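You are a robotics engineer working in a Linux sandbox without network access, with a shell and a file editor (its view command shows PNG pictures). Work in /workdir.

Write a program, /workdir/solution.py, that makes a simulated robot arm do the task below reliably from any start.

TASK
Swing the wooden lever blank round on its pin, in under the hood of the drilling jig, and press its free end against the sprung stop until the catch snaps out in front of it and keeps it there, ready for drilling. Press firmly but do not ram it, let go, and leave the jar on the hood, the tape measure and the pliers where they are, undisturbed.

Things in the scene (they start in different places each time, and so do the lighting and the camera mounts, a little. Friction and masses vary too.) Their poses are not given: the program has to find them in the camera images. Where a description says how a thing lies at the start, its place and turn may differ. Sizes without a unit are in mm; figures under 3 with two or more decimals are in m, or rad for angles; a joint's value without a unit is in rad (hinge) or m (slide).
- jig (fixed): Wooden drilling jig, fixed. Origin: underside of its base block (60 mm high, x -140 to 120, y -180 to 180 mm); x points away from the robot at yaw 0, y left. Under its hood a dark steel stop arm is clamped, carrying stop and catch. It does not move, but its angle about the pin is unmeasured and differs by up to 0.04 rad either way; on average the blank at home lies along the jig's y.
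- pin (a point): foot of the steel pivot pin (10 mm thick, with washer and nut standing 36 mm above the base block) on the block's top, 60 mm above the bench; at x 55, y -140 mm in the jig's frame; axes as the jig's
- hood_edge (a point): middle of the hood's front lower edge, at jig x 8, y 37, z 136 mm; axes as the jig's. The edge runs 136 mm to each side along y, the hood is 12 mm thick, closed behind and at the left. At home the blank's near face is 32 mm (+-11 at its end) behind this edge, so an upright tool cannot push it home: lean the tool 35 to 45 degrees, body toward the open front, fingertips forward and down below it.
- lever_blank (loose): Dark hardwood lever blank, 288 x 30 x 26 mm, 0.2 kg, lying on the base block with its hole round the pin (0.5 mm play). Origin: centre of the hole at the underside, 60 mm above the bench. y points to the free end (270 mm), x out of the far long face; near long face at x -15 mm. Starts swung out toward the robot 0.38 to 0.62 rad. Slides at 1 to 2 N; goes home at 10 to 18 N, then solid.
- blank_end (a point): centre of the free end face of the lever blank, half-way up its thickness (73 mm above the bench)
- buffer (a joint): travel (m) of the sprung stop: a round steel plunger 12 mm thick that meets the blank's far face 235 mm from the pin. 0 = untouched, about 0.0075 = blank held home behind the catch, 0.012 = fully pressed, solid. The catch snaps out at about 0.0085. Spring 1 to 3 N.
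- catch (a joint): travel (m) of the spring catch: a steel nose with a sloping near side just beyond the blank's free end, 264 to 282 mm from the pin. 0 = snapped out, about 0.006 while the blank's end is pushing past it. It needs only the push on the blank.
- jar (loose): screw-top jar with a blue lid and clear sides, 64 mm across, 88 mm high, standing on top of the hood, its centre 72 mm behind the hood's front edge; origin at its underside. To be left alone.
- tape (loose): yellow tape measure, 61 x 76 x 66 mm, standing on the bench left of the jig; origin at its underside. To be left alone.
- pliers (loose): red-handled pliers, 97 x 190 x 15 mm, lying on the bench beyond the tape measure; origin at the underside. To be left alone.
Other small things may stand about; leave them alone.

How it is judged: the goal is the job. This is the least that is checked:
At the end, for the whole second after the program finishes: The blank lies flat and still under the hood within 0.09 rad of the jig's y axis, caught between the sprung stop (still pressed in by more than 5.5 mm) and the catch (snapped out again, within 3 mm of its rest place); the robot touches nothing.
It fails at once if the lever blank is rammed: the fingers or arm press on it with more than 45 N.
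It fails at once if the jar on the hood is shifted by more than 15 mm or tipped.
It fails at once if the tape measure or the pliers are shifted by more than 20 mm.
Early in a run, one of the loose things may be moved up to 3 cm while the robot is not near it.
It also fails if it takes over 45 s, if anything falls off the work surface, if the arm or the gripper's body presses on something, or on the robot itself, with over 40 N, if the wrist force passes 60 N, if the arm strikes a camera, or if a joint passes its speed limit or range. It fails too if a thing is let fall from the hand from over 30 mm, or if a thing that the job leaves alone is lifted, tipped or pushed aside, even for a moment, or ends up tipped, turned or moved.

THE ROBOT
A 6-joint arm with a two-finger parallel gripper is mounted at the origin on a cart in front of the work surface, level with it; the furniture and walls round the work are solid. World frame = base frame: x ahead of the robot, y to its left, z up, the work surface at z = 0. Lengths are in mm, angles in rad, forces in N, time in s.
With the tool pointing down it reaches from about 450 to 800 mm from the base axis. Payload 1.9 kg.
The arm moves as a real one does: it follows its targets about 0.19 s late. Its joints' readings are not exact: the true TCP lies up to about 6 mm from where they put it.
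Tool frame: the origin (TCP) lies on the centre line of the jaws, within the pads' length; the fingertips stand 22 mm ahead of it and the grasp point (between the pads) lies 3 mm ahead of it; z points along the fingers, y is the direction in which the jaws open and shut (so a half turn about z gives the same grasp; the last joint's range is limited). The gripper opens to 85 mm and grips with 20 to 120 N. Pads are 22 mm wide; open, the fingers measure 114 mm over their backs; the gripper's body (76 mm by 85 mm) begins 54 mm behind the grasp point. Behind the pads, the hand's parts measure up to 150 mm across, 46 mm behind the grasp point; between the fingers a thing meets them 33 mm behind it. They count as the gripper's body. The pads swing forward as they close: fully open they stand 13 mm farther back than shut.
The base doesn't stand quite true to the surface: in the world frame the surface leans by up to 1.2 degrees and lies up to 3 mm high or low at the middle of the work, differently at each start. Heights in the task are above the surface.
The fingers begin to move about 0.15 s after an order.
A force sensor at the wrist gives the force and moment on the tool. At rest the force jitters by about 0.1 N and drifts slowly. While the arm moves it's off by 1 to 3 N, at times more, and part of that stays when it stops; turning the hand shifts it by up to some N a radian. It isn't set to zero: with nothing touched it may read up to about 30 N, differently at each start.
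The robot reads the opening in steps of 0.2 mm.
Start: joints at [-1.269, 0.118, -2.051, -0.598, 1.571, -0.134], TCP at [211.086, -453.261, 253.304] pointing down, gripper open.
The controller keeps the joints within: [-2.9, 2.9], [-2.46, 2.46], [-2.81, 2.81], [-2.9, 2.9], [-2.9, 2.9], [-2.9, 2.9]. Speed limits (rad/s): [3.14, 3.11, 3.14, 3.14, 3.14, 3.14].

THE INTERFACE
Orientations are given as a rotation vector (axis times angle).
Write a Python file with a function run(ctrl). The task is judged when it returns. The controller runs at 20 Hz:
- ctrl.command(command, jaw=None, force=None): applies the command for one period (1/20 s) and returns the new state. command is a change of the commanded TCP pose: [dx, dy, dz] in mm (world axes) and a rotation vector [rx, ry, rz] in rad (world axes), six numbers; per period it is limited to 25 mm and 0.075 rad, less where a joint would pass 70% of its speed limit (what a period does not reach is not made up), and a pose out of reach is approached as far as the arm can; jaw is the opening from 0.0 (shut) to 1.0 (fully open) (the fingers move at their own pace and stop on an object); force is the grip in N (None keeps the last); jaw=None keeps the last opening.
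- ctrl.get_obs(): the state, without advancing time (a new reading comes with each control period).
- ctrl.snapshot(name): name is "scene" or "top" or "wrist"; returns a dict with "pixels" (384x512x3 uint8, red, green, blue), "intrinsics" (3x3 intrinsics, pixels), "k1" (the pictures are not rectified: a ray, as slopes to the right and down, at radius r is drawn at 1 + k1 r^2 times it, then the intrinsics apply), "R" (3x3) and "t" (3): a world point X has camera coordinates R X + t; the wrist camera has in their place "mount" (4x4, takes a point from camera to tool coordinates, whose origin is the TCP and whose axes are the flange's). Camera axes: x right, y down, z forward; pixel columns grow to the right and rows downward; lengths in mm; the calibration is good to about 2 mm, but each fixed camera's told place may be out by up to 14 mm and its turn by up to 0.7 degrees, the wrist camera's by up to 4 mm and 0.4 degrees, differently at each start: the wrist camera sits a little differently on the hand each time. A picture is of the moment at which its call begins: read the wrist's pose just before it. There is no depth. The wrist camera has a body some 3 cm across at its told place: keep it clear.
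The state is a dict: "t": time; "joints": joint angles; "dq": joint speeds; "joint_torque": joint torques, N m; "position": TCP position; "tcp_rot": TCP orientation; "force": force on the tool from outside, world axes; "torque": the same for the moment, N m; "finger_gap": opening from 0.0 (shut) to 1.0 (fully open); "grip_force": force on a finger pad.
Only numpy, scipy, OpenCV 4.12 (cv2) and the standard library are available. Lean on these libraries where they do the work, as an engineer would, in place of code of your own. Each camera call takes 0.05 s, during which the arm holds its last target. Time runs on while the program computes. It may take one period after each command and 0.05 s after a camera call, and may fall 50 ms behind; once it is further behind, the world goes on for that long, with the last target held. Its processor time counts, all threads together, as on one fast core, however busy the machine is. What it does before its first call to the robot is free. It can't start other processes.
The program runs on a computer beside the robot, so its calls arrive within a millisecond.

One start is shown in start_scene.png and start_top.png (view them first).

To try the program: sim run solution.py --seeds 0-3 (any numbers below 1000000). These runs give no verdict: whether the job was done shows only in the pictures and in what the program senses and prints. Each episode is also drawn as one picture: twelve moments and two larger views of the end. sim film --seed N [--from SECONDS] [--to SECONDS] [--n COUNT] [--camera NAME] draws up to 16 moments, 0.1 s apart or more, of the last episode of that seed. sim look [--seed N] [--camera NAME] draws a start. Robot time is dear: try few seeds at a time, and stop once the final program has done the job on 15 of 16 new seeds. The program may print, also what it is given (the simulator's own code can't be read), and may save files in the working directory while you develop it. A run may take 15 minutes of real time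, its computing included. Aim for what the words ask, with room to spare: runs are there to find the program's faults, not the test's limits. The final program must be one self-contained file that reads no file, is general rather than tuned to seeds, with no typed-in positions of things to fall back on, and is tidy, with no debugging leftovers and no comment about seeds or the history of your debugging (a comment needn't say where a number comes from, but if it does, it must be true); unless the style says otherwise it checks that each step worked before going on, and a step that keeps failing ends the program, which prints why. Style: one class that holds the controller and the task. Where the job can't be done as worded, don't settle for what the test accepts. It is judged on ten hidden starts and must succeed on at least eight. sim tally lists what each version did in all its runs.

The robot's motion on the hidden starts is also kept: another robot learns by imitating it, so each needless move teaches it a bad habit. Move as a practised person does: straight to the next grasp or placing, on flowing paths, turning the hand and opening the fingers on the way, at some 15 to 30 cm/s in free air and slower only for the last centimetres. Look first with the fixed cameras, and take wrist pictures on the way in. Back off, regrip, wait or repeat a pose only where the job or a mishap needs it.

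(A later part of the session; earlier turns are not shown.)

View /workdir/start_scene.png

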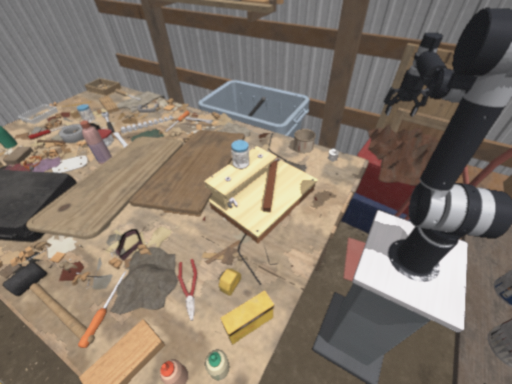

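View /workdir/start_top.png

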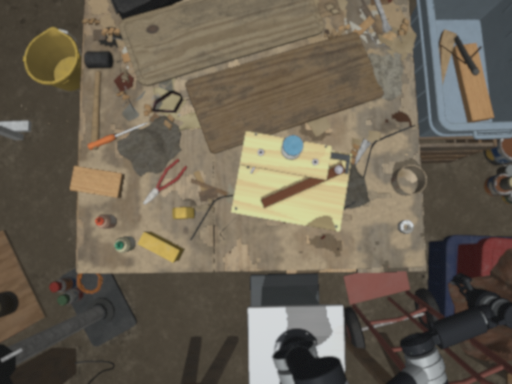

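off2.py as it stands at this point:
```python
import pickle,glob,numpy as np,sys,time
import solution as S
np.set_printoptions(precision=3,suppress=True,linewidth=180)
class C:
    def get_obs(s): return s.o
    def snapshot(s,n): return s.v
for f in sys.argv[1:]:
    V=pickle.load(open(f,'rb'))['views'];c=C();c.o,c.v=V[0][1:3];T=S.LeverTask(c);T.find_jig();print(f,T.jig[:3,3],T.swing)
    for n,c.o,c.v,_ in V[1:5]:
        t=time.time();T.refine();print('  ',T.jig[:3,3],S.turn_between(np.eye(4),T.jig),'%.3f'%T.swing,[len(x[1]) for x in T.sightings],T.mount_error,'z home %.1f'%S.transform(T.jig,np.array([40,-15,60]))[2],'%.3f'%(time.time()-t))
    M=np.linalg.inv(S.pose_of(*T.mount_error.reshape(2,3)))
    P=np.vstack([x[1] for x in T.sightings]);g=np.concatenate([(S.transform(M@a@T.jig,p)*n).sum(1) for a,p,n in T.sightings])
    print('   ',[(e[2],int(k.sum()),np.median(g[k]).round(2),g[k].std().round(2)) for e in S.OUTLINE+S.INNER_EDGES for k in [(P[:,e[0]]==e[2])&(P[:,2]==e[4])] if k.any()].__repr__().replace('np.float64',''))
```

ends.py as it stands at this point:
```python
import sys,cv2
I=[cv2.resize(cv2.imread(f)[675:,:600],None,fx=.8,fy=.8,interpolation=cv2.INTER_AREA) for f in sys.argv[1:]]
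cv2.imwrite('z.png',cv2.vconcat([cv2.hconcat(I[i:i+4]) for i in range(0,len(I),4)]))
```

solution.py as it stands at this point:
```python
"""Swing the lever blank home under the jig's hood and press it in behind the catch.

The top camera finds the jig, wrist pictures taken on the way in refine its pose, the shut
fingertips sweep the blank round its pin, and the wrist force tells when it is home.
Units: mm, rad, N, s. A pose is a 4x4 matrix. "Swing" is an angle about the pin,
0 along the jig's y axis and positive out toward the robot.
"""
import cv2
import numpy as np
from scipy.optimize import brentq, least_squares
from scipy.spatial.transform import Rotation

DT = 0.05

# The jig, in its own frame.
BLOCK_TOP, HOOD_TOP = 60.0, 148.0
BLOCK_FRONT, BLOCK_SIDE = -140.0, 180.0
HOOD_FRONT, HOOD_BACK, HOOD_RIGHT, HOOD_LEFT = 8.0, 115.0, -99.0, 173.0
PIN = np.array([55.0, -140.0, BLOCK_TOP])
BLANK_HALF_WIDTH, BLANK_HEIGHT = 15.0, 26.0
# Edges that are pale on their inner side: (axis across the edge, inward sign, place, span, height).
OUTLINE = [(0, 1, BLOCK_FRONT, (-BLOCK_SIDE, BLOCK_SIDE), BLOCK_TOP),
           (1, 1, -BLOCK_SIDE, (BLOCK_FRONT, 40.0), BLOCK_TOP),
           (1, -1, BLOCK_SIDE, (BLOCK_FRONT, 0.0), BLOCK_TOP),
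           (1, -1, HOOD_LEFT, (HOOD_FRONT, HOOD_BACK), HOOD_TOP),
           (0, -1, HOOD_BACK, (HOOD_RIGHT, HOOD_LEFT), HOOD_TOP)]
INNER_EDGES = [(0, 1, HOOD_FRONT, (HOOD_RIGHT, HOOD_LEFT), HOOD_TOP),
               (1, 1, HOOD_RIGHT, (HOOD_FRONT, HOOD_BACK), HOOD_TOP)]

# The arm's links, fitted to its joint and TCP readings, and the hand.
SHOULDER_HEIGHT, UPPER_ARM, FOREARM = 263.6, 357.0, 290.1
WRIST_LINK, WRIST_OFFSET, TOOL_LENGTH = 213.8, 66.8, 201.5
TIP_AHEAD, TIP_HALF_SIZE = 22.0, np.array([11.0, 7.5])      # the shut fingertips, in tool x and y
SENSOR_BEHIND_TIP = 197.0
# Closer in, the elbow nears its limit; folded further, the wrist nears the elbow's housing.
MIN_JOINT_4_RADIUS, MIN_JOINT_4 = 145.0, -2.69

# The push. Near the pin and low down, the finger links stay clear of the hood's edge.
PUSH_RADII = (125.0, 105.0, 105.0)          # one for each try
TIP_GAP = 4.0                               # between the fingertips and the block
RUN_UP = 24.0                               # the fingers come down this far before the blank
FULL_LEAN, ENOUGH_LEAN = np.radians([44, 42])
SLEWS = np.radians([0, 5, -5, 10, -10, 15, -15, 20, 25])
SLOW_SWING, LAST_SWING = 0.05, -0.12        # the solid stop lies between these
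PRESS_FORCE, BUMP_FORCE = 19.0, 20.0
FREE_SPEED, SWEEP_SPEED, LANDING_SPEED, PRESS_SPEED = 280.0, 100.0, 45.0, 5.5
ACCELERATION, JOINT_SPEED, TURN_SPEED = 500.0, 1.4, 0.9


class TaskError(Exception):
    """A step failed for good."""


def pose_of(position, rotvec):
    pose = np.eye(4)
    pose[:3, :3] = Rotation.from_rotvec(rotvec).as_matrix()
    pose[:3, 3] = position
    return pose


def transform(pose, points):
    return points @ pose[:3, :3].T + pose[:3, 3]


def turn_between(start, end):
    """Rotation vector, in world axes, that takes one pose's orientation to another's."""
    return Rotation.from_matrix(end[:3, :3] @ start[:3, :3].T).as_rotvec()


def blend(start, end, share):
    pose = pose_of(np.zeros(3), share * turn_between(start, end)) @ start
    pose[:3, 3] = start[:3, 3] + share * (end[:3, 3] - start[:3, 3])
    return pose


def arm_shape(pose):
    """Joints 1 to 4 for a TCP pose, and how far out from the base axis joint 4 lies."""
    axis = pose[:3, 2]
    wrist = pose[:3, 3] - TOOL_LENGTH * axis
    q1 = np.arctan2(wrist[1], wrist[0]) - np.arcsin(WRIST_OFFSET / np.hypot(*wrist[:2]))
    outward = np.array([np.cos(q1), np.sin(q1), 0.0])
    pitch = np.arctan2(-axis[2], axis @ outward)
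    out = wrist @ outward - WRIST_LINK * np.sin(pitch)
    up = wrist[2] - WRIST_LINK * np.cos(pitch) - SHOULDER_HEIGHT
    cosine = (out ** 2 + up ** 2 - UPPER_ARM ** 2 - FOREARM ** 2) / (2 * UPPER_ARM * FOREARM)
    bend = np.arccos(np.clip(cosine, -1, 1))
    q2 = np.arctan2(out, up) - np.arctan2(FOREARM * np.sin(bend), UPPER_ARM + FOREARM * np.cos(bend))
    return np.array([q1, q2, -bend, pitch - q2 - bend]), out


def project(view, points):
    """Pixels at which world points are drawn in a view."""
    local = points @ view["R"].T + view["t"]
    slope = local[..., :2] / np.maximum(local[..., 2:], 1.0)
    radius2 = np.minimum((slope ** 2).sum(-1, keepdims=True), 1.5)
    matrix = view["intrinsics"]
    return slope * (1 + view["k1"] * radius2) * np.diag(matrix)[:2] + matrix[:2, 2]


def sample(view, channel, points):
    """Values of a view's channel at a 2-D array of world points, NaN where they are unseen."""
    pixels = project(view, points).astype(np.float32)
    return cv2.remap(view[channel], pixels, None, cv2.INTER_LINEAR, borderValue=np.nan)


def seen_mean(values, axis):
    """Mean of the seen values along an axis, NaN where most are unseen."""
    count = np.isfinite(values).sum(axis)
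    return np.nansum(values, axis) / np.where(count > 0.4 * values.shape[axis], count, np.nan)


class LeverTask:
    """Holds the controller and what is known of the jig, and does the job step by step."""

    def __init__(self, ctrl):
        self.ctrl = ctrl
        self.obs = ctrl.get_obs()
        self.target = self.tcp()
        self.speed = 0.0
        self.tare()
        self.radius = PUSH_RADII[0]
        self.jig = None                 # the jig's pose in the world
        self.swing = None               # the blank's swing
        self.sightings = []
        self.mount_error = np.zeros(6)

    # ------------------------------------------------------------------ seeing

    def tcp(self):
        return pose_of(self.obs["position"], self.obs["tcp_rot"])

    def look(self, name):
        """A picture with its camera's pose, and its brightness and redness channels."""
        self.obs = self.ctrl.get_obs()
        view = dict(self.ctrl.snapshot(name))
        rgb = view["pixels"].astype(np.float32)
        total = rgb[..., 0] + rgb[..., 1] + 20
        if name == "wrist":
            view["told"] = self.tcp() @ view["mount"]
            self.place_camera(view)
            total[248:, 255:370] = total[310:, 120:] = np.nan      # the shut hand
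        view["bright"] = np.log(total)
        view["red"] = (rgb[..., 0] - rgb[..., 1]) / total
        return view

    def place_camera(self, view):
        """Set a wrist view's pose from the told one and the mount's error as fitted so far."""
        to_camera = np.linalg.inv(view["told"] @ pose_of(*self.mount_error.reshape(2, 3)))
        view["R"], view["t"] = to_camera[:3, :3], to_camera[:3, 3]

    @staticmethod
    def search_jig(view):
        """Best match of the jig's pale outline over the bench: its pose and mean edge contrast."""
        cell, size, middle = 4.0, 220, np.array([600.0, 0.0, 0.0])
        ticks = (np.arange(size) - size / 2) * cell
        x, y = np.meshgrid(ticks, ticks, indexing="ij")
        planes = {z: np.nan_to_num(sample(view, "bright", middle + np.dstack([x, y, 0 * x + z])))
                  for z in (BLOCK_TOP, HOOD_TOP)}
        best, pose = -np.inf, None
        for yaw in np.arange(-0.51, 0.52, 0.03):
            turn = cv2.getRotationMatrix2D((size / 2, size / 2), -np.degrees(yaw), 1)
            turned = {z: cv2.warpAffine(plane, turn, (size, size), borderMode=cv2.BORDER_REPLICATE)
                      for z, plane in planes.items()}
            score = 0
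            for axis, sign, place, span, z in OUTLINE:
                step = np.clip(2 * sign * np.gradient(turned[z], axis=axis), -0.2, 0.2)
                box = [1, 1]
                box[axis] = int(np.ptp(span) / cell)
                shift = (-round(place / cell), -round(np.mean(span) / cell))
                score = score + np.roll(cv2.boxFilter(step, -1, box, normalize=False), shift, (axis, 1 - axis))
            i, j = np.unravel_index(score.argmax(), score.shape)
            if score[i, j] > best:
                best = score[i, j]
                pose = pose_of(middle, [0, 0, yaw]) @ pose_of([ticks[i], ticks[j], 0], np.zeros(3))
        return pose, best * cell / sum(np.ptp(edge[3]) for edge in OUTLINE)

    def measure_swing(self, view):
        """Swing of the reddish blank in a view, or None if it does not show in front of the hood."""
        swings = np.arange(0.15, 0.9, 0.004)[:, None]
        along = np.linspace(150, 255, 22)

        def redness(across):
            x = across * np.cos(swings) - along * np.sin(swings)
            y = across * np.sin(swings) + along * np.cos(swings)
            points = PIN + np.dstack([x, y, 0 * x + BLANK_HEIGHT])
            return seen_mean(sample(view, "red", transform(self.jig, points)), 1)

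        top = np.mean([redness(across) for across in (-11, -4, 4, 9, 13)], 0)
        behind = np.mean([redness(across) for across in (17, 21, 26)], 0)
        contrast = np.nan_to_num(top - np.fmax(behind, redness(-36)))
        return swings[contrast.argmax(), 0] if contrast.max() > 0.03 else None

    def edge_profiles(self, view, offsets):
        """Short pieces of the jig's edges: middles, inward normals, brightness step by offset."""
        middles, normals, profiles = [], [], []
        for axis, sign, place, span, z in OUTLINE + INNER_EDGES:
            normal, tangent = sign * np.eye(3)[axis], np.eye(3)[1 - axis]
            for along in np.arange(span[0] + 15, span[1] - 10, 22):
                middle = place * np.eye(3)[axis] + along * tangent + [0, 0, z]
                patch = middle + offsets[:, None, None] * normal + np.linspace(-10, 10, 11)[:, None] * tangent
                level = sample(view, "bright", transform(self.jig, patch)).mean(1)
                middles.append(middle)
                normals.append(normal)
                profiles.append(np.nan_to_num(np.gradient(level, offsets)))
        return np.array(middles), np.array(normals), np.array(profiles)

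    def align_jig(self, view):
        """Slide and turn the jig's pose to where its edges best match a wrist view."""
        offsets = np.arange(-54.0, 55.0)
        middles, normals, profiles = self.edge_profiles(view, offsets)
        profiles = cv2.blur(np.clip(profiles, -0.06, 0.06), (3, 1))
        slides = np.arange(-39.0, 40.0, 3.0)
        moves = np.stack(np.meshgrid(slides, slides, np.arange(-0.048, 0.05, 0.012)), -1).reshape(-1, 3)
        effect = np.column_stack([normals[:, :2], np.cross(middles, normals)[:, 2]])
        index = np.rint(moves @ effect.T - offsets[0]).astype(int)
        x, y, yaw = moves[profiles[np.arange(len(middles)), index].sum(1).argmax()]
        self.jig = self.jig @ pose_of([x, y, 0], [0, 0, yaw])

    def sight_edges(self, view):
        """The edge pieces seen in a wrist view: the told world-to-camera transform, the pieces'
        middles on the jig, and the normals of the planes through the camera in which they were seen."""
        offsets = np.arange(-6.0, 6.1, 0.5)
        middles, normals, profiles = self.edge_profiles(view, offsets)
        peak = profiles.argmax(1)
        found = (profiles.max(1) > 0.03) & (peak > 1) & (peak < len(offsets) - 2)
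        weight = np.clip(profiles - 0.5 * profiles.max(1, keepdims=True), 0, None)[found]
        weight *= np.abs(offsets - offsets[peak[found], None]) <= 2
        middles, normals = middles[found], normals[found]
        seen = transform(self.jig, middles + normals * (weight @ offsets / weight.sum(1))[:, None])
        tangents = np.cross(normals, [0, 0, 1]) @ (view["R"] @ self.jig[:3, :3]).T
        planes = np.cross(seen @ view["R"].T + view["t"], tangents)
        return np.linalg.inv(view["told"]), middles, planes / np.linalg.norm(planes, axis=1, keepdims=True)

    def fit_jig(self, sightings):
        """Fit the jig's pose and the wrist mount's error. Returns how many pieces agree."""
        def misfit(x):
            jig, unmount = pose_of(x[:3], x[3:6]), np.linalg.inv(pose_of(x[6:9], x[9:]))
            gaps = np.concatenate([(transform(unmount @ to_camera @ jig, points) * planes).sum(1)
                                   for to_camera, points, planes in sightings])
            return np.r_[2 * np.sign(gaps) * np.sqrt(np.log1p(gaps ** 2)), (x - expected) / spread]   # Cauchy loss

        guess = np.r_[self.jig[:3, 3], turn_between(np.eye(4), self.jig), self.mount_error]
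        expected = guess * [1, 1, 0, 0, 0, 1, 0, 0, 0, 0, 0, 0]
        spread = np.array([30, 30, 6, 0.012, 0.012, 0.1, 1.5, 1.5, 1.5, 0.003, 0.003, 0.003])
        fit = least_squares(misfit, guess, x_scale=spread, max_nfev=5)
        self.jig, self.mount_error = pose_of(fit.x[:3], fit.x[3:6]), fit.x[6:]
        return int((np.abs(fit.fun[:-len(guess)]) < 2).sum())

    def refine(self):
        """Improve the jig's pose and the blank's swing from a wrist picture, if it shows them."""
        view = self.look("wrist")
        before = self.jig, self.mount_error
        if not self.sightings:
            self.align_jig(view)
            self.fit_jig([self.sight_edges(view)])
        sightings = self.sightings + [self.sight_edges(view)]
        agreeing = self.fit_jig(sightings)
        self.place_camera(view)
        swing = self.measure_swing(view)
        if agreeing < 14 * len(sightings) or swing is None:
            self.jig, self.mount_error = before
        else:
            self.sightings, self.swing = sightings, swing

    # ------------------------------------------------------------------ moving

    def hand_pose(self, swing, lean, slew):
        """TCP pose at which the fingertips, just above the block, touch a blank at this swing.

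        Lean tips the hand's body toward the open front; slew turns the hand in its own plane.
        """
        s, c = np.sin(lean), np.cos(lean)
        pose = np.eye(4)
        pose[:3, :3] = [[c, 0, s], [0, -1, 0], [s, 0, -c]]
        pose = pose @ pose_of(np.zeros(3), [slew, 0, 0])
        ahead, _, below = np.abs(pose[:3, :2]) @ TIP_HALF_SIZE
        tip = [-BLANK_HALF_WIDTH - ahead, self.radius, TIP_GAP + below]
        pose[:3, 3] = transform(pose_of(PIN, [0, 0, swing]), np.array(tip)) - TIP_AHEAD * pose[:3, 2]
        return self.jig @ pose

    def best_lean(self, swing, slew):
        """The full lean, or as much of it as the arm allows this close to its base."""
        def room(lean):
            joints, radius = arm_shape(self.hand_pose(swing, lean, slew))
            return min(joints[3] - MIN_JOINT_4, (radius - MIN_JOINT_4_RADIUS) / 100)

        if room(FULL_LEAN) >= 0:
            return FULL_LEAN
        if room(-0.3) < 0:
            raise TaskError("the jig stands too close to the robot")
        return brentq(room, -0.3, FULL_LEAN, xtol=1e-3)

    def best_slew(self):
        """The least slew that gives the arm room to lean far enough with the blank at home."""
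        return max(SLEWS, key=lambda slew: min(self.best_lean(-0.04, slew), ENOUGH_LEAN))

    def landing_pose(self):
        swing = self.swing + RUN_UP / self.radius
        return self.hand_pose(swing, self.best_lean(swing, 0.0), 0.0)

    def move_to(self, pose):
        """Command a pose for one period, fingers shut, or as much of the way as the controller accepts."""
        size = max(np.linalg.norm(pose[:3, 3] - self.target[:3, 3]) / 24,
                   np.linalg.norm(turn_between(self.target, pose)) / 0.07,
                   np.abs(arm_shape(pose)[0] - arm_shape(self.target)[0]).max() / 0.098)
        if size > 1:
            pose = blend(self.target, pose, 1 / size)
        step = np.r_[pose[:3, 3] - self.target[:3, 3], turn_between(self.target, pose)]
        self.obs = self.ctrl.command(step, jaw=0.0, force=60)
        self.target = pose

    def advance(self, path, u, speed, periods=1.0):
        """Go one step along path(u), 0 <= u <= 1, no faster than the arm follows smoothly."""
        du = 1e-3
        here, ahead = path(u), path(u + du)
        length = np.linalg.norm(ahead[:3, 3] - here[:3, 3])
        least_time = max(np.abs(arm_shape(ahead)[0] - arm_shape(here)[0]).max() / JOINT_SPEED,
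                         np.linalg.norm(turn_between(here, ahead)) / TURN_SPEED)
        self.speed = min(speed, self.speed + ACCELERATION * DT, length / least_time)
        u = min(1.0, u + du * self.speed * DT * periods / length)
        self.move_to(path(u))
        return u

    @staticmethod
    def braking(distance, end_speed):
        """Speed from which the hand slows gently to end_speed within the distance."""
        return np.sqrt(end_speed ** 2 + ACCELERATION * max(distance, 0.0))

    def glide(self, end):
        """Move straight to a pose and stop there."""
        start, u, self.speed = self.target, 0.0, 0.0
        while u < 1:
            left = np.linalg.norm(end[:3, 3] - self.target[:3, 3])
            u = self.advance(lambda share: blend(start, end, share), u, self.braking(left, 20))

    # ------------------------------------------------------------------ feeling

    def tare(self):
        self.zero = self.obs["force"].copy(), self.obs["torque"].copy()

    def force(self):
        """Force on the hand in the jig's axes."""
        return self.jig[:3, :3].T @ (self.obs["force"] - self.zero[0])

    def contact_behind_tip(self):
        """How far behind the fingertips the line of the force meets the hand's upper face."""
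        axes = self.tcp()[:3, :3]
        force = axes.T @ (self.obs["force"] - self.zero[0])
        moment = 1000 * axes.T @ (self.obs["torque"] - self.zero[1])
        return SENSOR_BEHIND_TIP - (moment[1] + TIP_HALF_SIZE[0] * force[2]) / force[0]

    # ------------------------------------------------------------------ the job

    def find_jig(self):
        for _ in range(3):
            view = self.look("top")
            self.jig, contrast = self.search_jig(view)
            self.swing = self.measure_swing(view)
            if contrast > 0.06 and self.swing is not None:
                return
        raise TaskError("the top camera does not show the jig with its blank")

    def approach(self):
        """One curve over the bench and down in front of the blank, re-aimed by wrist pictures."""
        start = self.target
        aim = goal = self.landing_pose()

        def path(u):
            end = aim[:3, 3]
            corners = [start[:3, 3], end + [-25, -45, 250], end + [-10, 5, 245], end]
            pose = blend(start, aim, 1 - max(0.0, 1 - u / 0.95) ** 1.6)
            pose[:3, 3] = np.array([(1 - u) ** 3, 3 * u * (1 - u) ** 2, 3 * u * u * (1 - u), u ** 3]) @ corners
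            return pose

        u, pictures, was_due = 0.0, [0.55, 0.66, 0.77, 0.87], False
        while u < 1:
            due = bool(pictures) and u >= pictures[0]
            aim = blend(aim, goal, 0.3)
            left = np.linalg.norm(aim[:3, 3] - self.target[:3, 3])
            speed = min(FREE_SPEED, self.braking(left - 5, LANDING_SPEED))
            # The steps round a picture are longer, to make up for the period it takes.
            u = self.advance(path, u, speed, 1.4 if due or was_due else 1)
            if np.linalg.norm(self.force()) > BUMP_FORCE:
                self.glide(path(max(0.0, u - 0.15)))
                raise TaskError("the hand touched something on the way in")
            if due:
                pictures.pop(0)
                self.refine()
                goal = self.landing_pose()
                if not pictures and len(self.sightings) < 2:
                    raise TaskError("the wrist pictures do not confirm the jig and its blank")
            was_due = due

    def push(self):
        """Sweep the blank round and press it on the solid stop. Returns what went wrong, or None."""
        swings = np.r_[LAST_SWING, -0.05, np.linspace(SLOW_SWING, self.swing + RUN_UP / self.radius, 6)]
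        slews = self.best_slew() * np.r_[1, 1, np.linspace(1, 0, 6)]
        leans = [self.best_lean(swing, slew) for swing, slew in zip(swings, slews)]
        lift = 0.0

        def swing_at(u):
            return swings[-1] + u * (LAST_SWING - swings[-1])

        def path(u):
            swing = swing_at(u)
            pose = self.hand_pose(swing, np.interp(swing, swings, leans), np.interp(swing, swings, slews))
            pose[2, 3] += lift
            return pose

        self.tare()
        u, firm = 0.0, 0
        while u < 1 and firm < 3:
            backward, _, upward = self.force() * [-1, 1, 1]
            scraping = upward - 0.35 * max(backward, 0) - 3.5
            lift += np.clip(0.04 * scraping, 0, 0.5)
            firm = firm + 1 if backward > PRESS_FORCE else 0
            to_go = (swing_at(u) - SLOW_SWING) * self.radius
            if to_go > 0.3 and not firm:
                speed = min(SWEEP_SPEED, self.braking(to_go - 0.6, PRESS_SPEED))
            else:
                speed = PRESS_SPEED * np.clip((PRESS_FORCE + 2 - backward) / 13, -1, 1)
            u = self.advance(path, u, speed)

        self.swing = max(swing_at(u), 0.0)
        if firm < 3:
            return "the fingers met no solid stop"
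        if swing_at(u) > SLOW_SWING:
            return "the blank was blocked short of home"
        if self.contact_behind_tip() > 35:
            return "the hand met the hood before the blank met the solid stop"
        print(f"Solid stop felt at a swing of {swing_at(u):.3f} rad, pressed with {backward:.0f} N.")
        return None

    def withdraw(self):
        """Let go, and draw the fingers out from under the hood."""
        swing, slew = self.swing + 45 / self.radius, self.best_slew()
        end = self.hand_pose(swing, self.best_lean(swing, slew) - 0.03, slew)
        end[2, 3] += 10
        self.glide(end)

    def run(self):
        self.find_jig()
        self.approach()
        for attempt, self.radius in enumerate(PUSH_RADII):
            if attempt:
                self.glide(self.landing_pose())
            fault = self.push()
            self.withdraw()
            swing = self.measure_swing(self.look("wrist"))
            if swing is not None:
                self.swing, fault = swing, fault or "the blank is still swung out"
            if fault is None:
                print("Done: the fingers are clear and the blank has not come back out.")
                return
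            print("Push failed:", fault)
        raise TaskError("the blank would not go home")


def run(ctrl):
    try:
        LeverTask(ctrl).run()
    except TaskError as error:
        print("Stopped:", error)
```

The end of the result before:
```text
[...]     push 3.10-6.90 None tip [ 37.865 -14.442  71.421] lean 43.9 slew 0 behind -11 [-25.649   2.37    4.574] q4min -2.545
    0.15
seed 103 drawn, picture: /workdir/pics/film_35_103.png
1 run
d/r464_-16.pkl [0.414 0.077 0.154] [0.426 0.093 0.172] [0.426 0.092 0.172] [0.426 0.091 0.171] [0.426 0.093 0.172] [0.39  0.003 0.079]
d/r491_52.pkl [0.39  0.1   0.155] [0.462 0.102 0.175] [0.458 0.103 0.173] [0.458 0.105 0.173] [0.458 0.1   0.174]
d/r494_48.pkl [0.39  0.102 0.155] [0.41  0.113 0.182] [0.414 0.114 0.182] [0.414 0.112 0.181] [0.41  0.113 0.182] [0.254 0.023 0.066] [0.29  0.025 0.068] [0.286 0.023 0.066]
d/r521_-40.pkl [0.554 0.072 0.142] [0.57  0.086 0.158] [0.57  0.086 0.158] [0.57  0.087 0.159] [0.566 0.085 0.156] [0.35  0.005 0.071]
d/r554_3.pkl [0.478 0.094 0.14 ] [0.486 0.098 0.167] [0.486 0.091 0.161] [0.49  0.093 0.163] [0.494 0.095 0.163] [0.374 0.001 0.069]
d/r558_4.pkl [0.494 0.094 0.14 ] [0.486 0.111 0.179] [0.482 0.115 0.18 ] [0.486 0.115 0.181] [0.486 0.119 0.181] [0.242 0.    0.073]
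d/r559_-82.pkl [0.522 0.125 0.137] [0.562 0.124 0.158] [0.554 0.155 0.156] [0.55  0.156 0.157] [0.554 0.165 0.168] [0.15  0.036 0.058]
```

```bash
cd /workdir; python3 - <<'E'
s=open('solution.py').read()
def rep(a,b):
    global s
    assert s.count(a)==1,a
    s=s.replace(a,b)
rep("np.arange(0.15, 0.9, 0.004)","np.arange(0.2, 0.9, 0.004)")
rep("        return swings[contrast.argmax(), 0] if contrast.max() > 0.03 else None","        best = contrast.argmax()\n        return swings[best, 0] if contrast[best] > 0.04 and top[best] > 0.1 else None")
rep("np.arange(-54.0, 55.0)","np.arange(-60.0, 61.0)")
rep("np.arange(-39.0, 40.0, 3.0)","np.arange(-45.0, 46.0, 3.0)")
open('solution.py','w').write(s)
E
python3 off2.py d/r559_-82.pkl d/r464_-16.pkl | cut -c1-150;  sim run solution.py --seeds 200-207 | grep -v drawn
```

```text
d/r559_-82.pkl [559.941 -82.917   0.   ] 0.5200000000000002
   [ 556.367 -112.424   -4.958] [ 0.005 -0.008  0.136] 0.544 [32] [-0.034 -0.064 -0.301 -0.     0.    -0.   ] z home 55.3 0.083
   [ 557.513 -112.038   -4.221] [ 0.003 -0.008  0.134] 0.544 [32, 33] [-0.639 -0.558 -0.533  0.001 -0.     0.001] z home 56.1 0.029
   [ 558.008 -111.668   -3.848] [ 0.003 -0.009  0.134] 0.540 [32, 33, 32] [-1.061 -0.69  -0.733  0.002 -0.001  0.001] z home 56.5 0.029
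   [ 558.559 -111.189   -3.473] [ 0.003 -0.014  0.135] 0.544 [32, 33, 32, 25] [-1.341 -0.136 -0.875  0.004 -0.001  0.   ] z home 57.0 0.028
    [(-140.0, 1, (1.29), (0.0)), (-180.0, 24, (-0.04), (0.17)), (180.0, 12, (-0.01), (0.11)), (115.0, 29, (0.13), (0.83)), (8.0, 40, (0.01), (0.07)), 
d/r464_-16.pkl [464.421 -16.074   0.   ] 0.4160000000000002
   [467.188  -8.763  -4.192] [ 0.012 -0.021  0.023] 0.424 [31] [-0.011  0.016 -0.261 -0.001  0.001  0.   ] z home 56.5 0.076
   [467.323  -9.705  -4.269] [ 0.01  -0.02   0.024] 0.424 [31, 33] [ 0.309 -0.302 -0.208 -0.     0.002 -0.   ] z home 56.4 0.027
   [467.943 -10.057  -4.353] [ 0.008 -0.019  0.023] 0.424 [31, 33, 28] [ 0.053 -0.552 -0.288  0.001  0.002  0.   ] z home 56.3 0.027
   [468.342 -10.105  -4.211] [ 0.007 -0.02   0.023] 0.424 [31, 33, 28, 16] [-0.205 -0.548 -0.372  0.002  0.003  0.   ] z home 56.5 0.027
    [(-140.0, 15, (-0.08), (0.53)), (-180.0, 25, (-0.01), (0.5)), (180.0, 10, (-0.05), (0.36)), (115.0, 9, (0.13), (0.51)), (8.0, 34, (0.04), (0.26)),
seed 200: ran (9.15 s)
  peaks (forces smoothed over 0.04 s; joint_speed as a share of its limit): {'wrist_N': 30.05, 'joint_speed': 0.5}
  printed:
    Solid stop felt at a swing of -0.059 rad, pressed with 27 N.
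    Done: the fingers are clear and the blank has not come back out.
seed 201: ran (9.3 s)
  peaks (forces smoothed over 0.04 s; joint_speed as a share of its limit): {'wrist_N': 28.29, 'joint_speed': 0.49}
  printed:
    Solid stop felt at a swing of -0.065 rad, pressed with 27 N.
    Done: the fingers are clear and the blank has not come back out.
seed 202: ran (8.65 s)
  peaks (forces smoothed over 0.04 s; joint_speed as a share of its limit): {'wrist_N': 27.9, 'joint_speed': 0.49}
  printed:
    Solid stop felt at a swing of -0.045 rad, pressed with 26 N.
    Done: the fingers are clear and the blank has not come back out.
seed 203: ran (8.05 s)
  peaks (forces smoothed over 0.04 s; joint_speed as a share of its limit): {'wrist_N': 28.31, 'joint_speed': 0.48}
  printed:
    Solid stop felt at a swing of -0.008 rad, pressed with 26 N.
    Done: the fingers are clear and the blank has not come back out.
seed 204: ran (9.25 s)
  peaks (forces smoothed over 0.04 s; joint_speed as a share of its limit): {'wrist_N': 28.9, 'joint_speed': 0.45}
  printed:
    Solid stop felt at a swing of -0.064 rad, pressed with 27 N.
    Done: the fingers are clear and the blank has not come back out.
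seed 205: ran (8.55 s)
  peaks (forces smoothed over 0.04 s; joint_speed as a share of its limit): {'wrist_N': 27.4, 'joint_speed': 0.47}
  printed:
    Solid stop felt at a swing of -0.043 rad, pressed with 26 N.
    Done: the fingers are clear and the blank has not come back out.
seed 206: ran (7.66 s, 0.06 s of it while the program computed)
  peaks (forces smoothed over 0.04 s; joint_speed as a share of its limit): {'wrist_N': 27.68, 'joint_speed': 0.49}
  printed:
    Solid stop felt at a swing of 0.007 rad, pressed with 26 N.
    Done: the fingers are clear and the blank has not come back out.
seed 207: ran (8.4 s)
  peaks (forces smoothed over 0.04 s; joint_speed as a share of its limit): {'wrist_N': 28.49, 'joint_speed': 0.52}
  printed:
    Solid stop felt at a swing of -0.033 rad, pressed with 26 N.
    Done: the fingers are clear and the blank has not come back out.
8 run
```

```bash
cd /workdir; sim run solution.py --seeds 208-215 | grep -v drawn; python3 ends.py $(ls pics/film_*_2[01]?.png | sort -t_ -k3); ls pics/film_*_2[01]?.png; sim tally solution.py
```

View /workdir/z.png

```text
seed 208: ran (9.6 s)
  peaks (forces smoothed over 0.04 s; joint_speed as a share of its limit): {'wrist_N': 29.48, 'joint_speed': 0.46}
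  printed:
    Solid stop felt at a swing of -0.072 rad, pressed with 27 N.
    Done: the fingers are clear and the blank has not come back out.
seed 209: ran (9.4 s)
  peaks (forces smoothed over 0.04 s; joint_speed as a share of its limit): {'wrist_N': 29.06, 'joint_speed': 0.46}
  printed:
    Solid stop felt at a swing of -0.065 rad, pressed with 26 N.
    Done: the fingers are clear and the blank has not come back out.
seed 210: ran (7.5 s)
  peaks (forces smoothed over 0.04 s; joint_speed as a share of its limit): {'wrist_N': 27.29, 'joint_speed': 0.51}
  printed:
    Solid stop felt at a swing of -0.002 rad, pressed with 25 N.
    Done: the fingers are clear and the blank has not come back out.
seed 211: ran (7.9 s)
  peaks (forces smoothed over 0.04 s; joint_speed as a share of its limit): {'wrist_N': 26.25, 'joint_speed': 0.46}
  printed:
    Solid stop felt at a swing of -0.019 rad, pressed with 26 N.
    Done: the fingers are clear and the blank has not come back out.
seed 212: ran (1.5 s, 0.05 s of it while the program computed)
  peaks (forces smoothed over 0.04 s; joint_speed as a share of its limit): {'wrist_N': 0.02, 'joint_speed': 0.0}
  printed:
    Stopped: the top camera does not show the jig with its blank
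seed 213: ran (9.25 s)
  peaks (forces smoothed over 0.04 s; joint_speed as a share of its limit): {'wrist_N': 29.38, 'joint_speed': 0.49}
  printed:
    Solid stop felt at a swing of -0.066 rad, pressed with 26 N.
    Done: the fingers are clear and the blank has not come back out.
seed 214: ran (7.7 s)
  peaks (forces smoothed over 0.04 s; joint_speed as a share of its limit): {'wrist_N': 27.68, 'joint_speed': 0.47}
  printed:
    Solid stop felt at a swing of -0.016 rad, pressed with 25 N.
    Done: the fingers are clear and the blank has not come back out.
seed 215: ran (8.4 s)
  peaks (forces smoothed over 0.04 s; joint_speed as a share of its limit): {'wrist_N': 28.37, 'joint_speed': 0.45}
  printed:
    Solid stop felt at a swing of -0.034 rad, pressed with 27 N.
    Done: the fingers are clear and the blank has not come back out.
8 run
pics/film_43_200.png
pics/film_43_201.png
pics/film_43_202.png
pics/film_43_203.png
pics/film_43_204.png
pics/film_43_205.png
pics/film_43_206.png
pics/film_43_207.png
pics/film_51_208.png
pics/film_51_209.png
pics/film_51_210.png
pics/film_51_211.png
pics/film_51_213.png
pics/film_51_214.png
pics/film_51_215.png
version 1, cap.py: 8 runs, on seeds 0-7; peak wrist force 0 N, highest fall 0 mm, largest shift of a thing to be left alone 0 mm
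version 2, ex.py: 3 runs, on seeds 0-2; peak wrist force 1 N, highest fall 0 mm, largest shift of a thing to be left alone 0 mm
version 3, dev.py: 2 runs, on seeds 1,3; peak wrist force 7 N, highest fall 0 mm, largest shift of a thing to be left alone 0 mm
version 4, dev.py: 1 runs, on seeds 1; peak wrist force 60 N, highest fall 0 mm, largest shift of a thing to be left alone 0 mm
version 5, dev.py: 1 runs, on seeds 1; peak wrist force 26 N, highest fall 0 mm, largest shift of a thing to be left alone 0 mm
version 6, dev.py: 3 runs, on seeds 0,2-3; peak wrist force 1 N, highest fall 0 mm, largest shift of a thing to be left alone 1 mm
version 7, dev.py: 3 runs, on seeds 0,2-3; peak wrist force 1 N, highest fall 0 mm, largest shift of a thing to be left alone 1 mm
version 8, dev.py: 3 runs, on seeds 0,2-3; peak wrist force 30 N, highest fall 0 mm, largest shift of a thing to be left alone 0 mm
version 9, dev.py: 2 runs, on seeds 1-2; peak wrist force 27 N, highest fall 0 mm, largest shift of a thing to be left alone 0 mm
version 10, solution.py: 8 runs, on seeds 100-107; peak wrist force 29 N, highest fall 0 mm, largest shift of a thing to be left alone 0 mm
version 11, dev.py: 1 runs, on seeds 103; peak wrist force 27 N, highest fall 0 mm, largest shift of a thing to be left alone 0 mm
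version 12, solution.py as it stands: 16 runs, on seeds 200-215; peak wrist force 30 N, highest fall 0 mm, largest shift of a thing to be left alone 1 mm
Traceback (most recent call last):
  File "/workdir/ends.py", line 3, in <module>
    cv2.imwrite('z.png',cv2.vconcat([cv2.hconcat(I[i:i+4]) for i in range(0,len(I),4)]))
                        ~~~~~~~~~~~^^^^^^^^^^^^^^^^^^^^^^^^^^^^^^^^^^^^^^^^^^^^^^^^^^^^
cv2.error: OpenCV(4.12.0) /io/opencv/modules/core/src/matrix_operations.cpp:109: error: (-215:Assertion failed) src[i].dims <= 2 && src[i].cols == src[0].cols && src[i].type() == src[0].type() in function 'vconcat'
```

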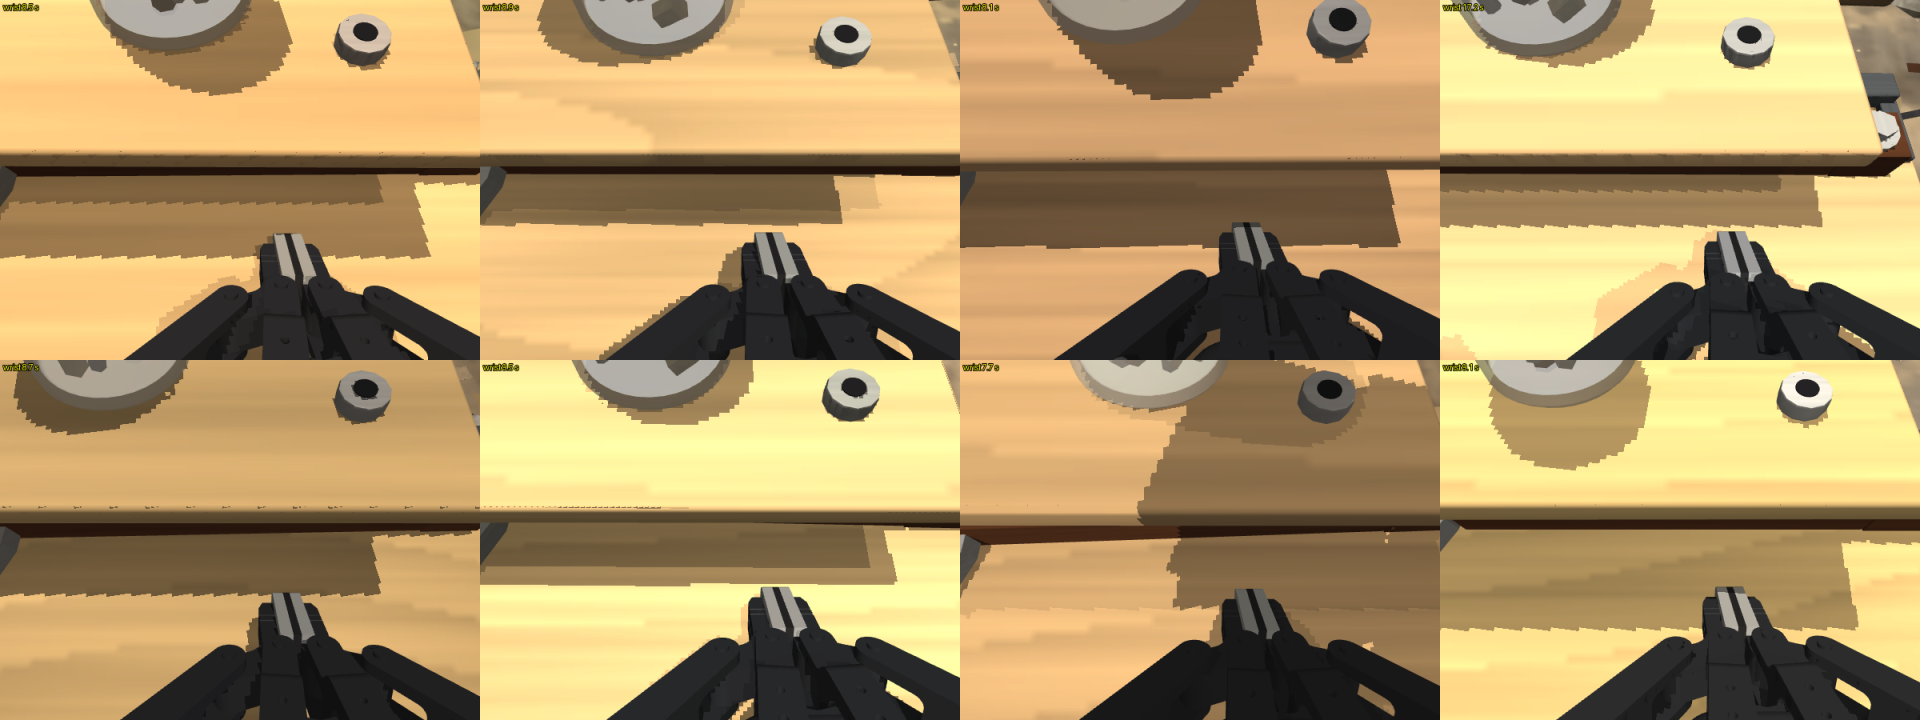

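```bash
cd /workdir; F=$(ls pics/film_*_2[01]?.png | sort -t_ -k3); python3 ends.py $F pics/film_51_215.png; sim look --seed 212 --camera top
```

View /workdir/z.png

```text
picture: /workdir/pics/look_1.png
```

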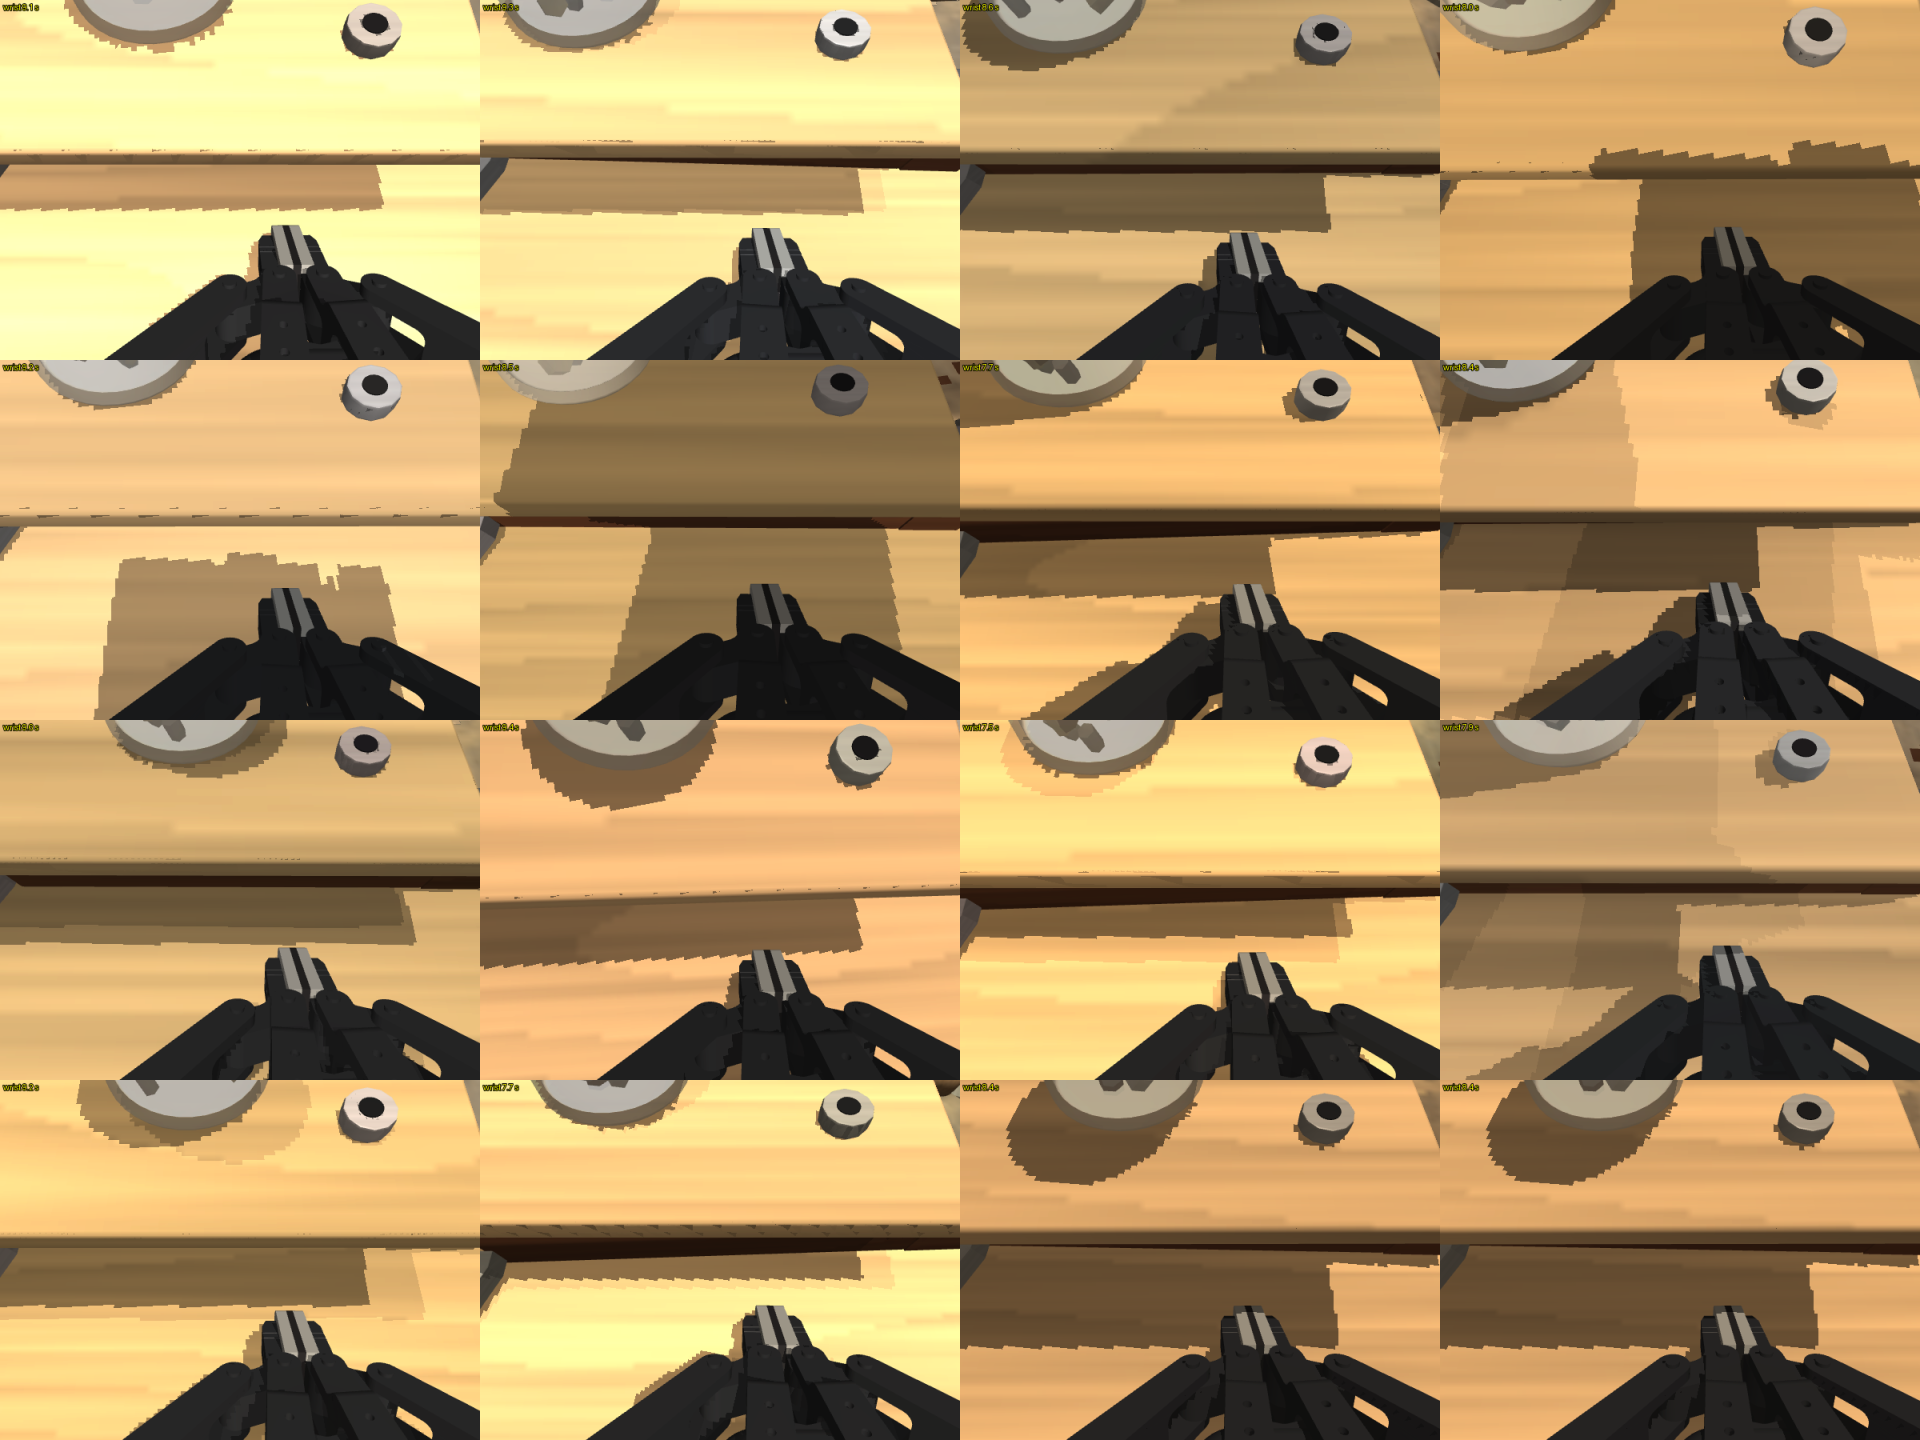

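View /workdir/pics/look_1.png

```bash
cd /workdir; python3 - <<'E'
import cv2,pickle,glob,numpy as np
im=cv2.imread('pics/look_1.png');print(im.shape)
src=open('solution.py').read().replace("return swings[best, 0] if contrast[best] > 0.04 and top[best] > 0.1 else None","return np.array([swings[best,0],contrast[best],top[best]]).round(3)")
S={};exec(src,S)
class C:
    def get_obs(s): return s.o
    def snapshot(s,n): return s.v
for i,f in enumerate(sorted(glob.glob('d/c*.pkl'))):
    d=pickle.load(open(f,'rb'));c=C();c.o=d['obs'];T=S['LeverTask'](c);out=[]
    for px in [d['top']['pixels']]+([cv2.resize(im,(512,384),interpolation=cv2.INTER_AREA)[:,:,::-1]] if i<3 else []):
        c.v=dict(d['top'],pixels=px);v=T.look('top');T.jig,k=T.search_jig(v);out+=[T.jig[:2,3].round(),round(float(k),3),T.measure_swing(v),'|']
    print(*out)
E
```

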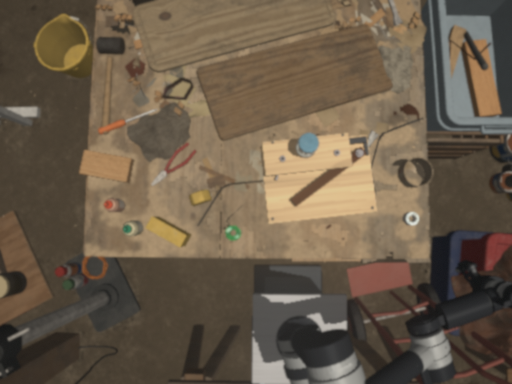

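```text
(384, 512, 3)
[558.   5.] 0.161 [0.492 0.094 0.14 ] | [533. -62.] 0.141 [0.532 0.039 0.122] |
[464. -16.] 0.137 [0.416 0.077 0.155] | [551. -81.] 0.159 [0.524 0.039 0.122] |
[522. -41.] 0.144 [0.552 0.072 0.141] | [577. -58.] 0.147 [0.528 0.039 0.122] |
[494.  48.] 0.165 [0.388 0.102 0.154] |
[560. -17.] 0.183 [0.424 0.136 0.161] |
[546. -50.] 0.174 [0.46  0.06  0.119] |
[558.  20.] 0.181 [0.38  0.139 0.155] |
[555.  36.] 0.182 [0.588 0.097 0.162] |
```

```bash
cd /workdir; python3 - <<'E'
s=open('solution.py').read()
def rep(a,b):
    global s
    assert s.count(a)==1,a
    s=s.replace(a,b)
rep('''    def measure_swing(self, view):
        """Swing of the reddish blank in a view, or None if it does not show in front of the hood."""
''','''    def measure_swing(self, view, strict=False):
        """Swing of the reddish blank in a view, or None if it does not show in front of the hood.

        Be strict where the blank is not expected: the hood's shadow can look faintly like it.
        """
''')
rep("        return swings[best, 0] if contrast[best] > 0.04 and top[best] > 0.1 else None",
"        shows = contrast[best] > 0.04 and top[best] > 0.1 if strict else contrast[best] > 0.015\n        return swings[best, 0] if shows else None")
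rep('self.measure_swing(self.look("wrist"))','self.measure_swing(self.look("wrist"), strict=True)')
open('solution.py','w').write(s)
E
sim run solution.py --seeds 212; cp $(ls -t pics/film_*_212.png | head -1) z.png; sim tally | tail -2
```

View /workdir/z.png

```text
seed 212: ran (8.7 s)
  peaks (forces smoothed over 0.04 s; joint_speed as a share of its limit): {'wrist_N': 27.84, 'joint_speed': 0.46}
  printed:
    Solid stop felt at a swing of -0.043 rad, pressed with 26 N.
    Done: the fingers are clear and the blank has not come back out.
seed 212 drawn, picture: /workdir/pics/film_52_212.png
1 run
version 12, solution.py: 16 runs, on seeds 200-215; peak wrist force 30 N, highest fall 0 mm, largest shift of a thing to be left alone 1 mm
version 13, solution.py as it stands: 1 runs, on seeds 212; peak wrist force 28 N, highest fall 0 mm, largest shift of a thing to be left alone 0 mm
```

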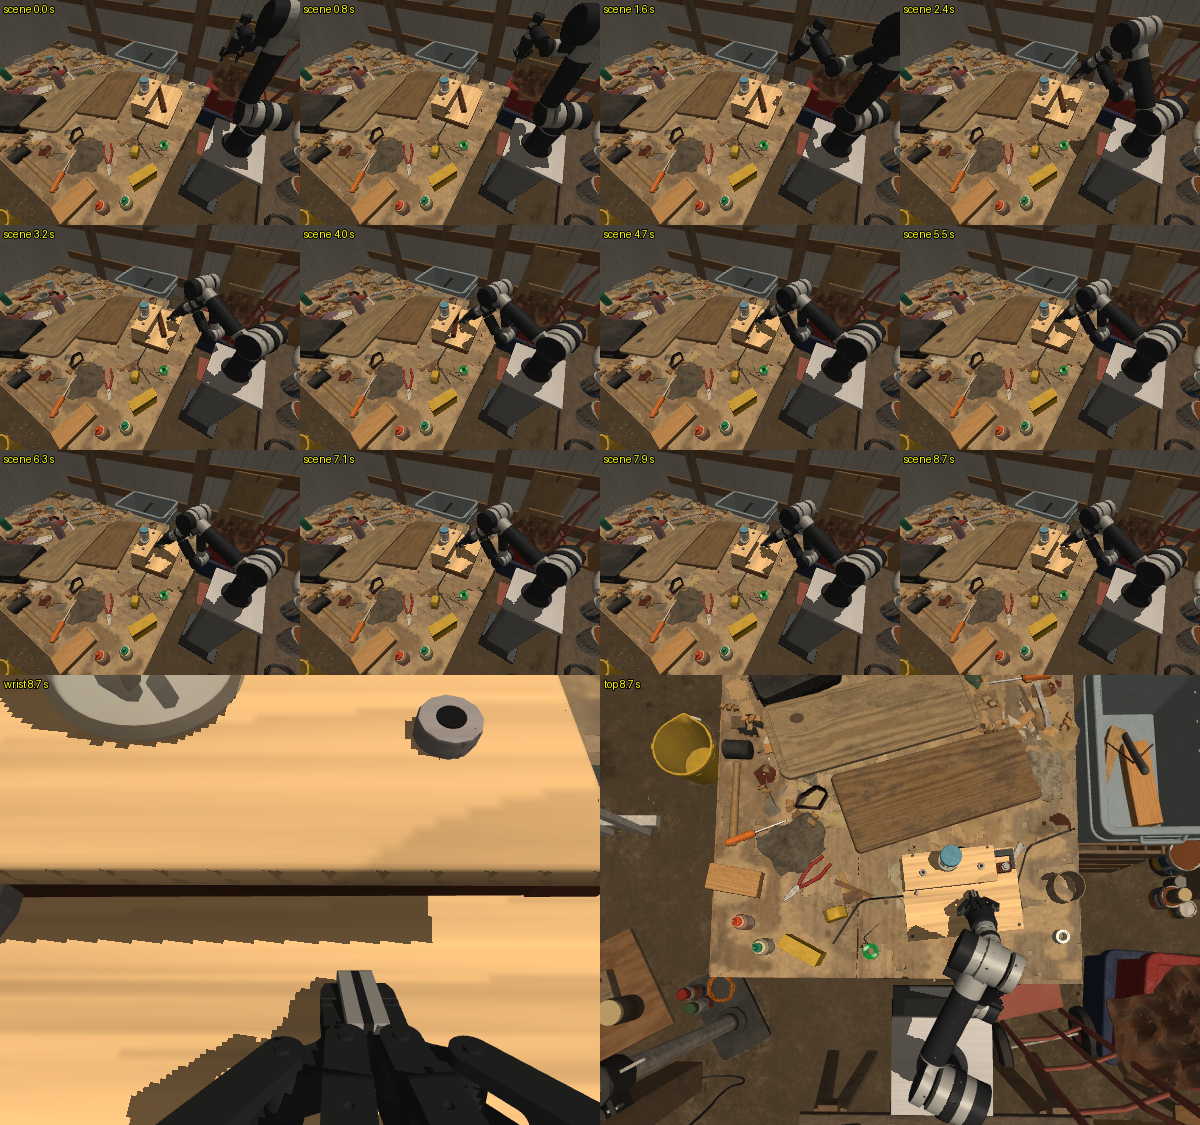

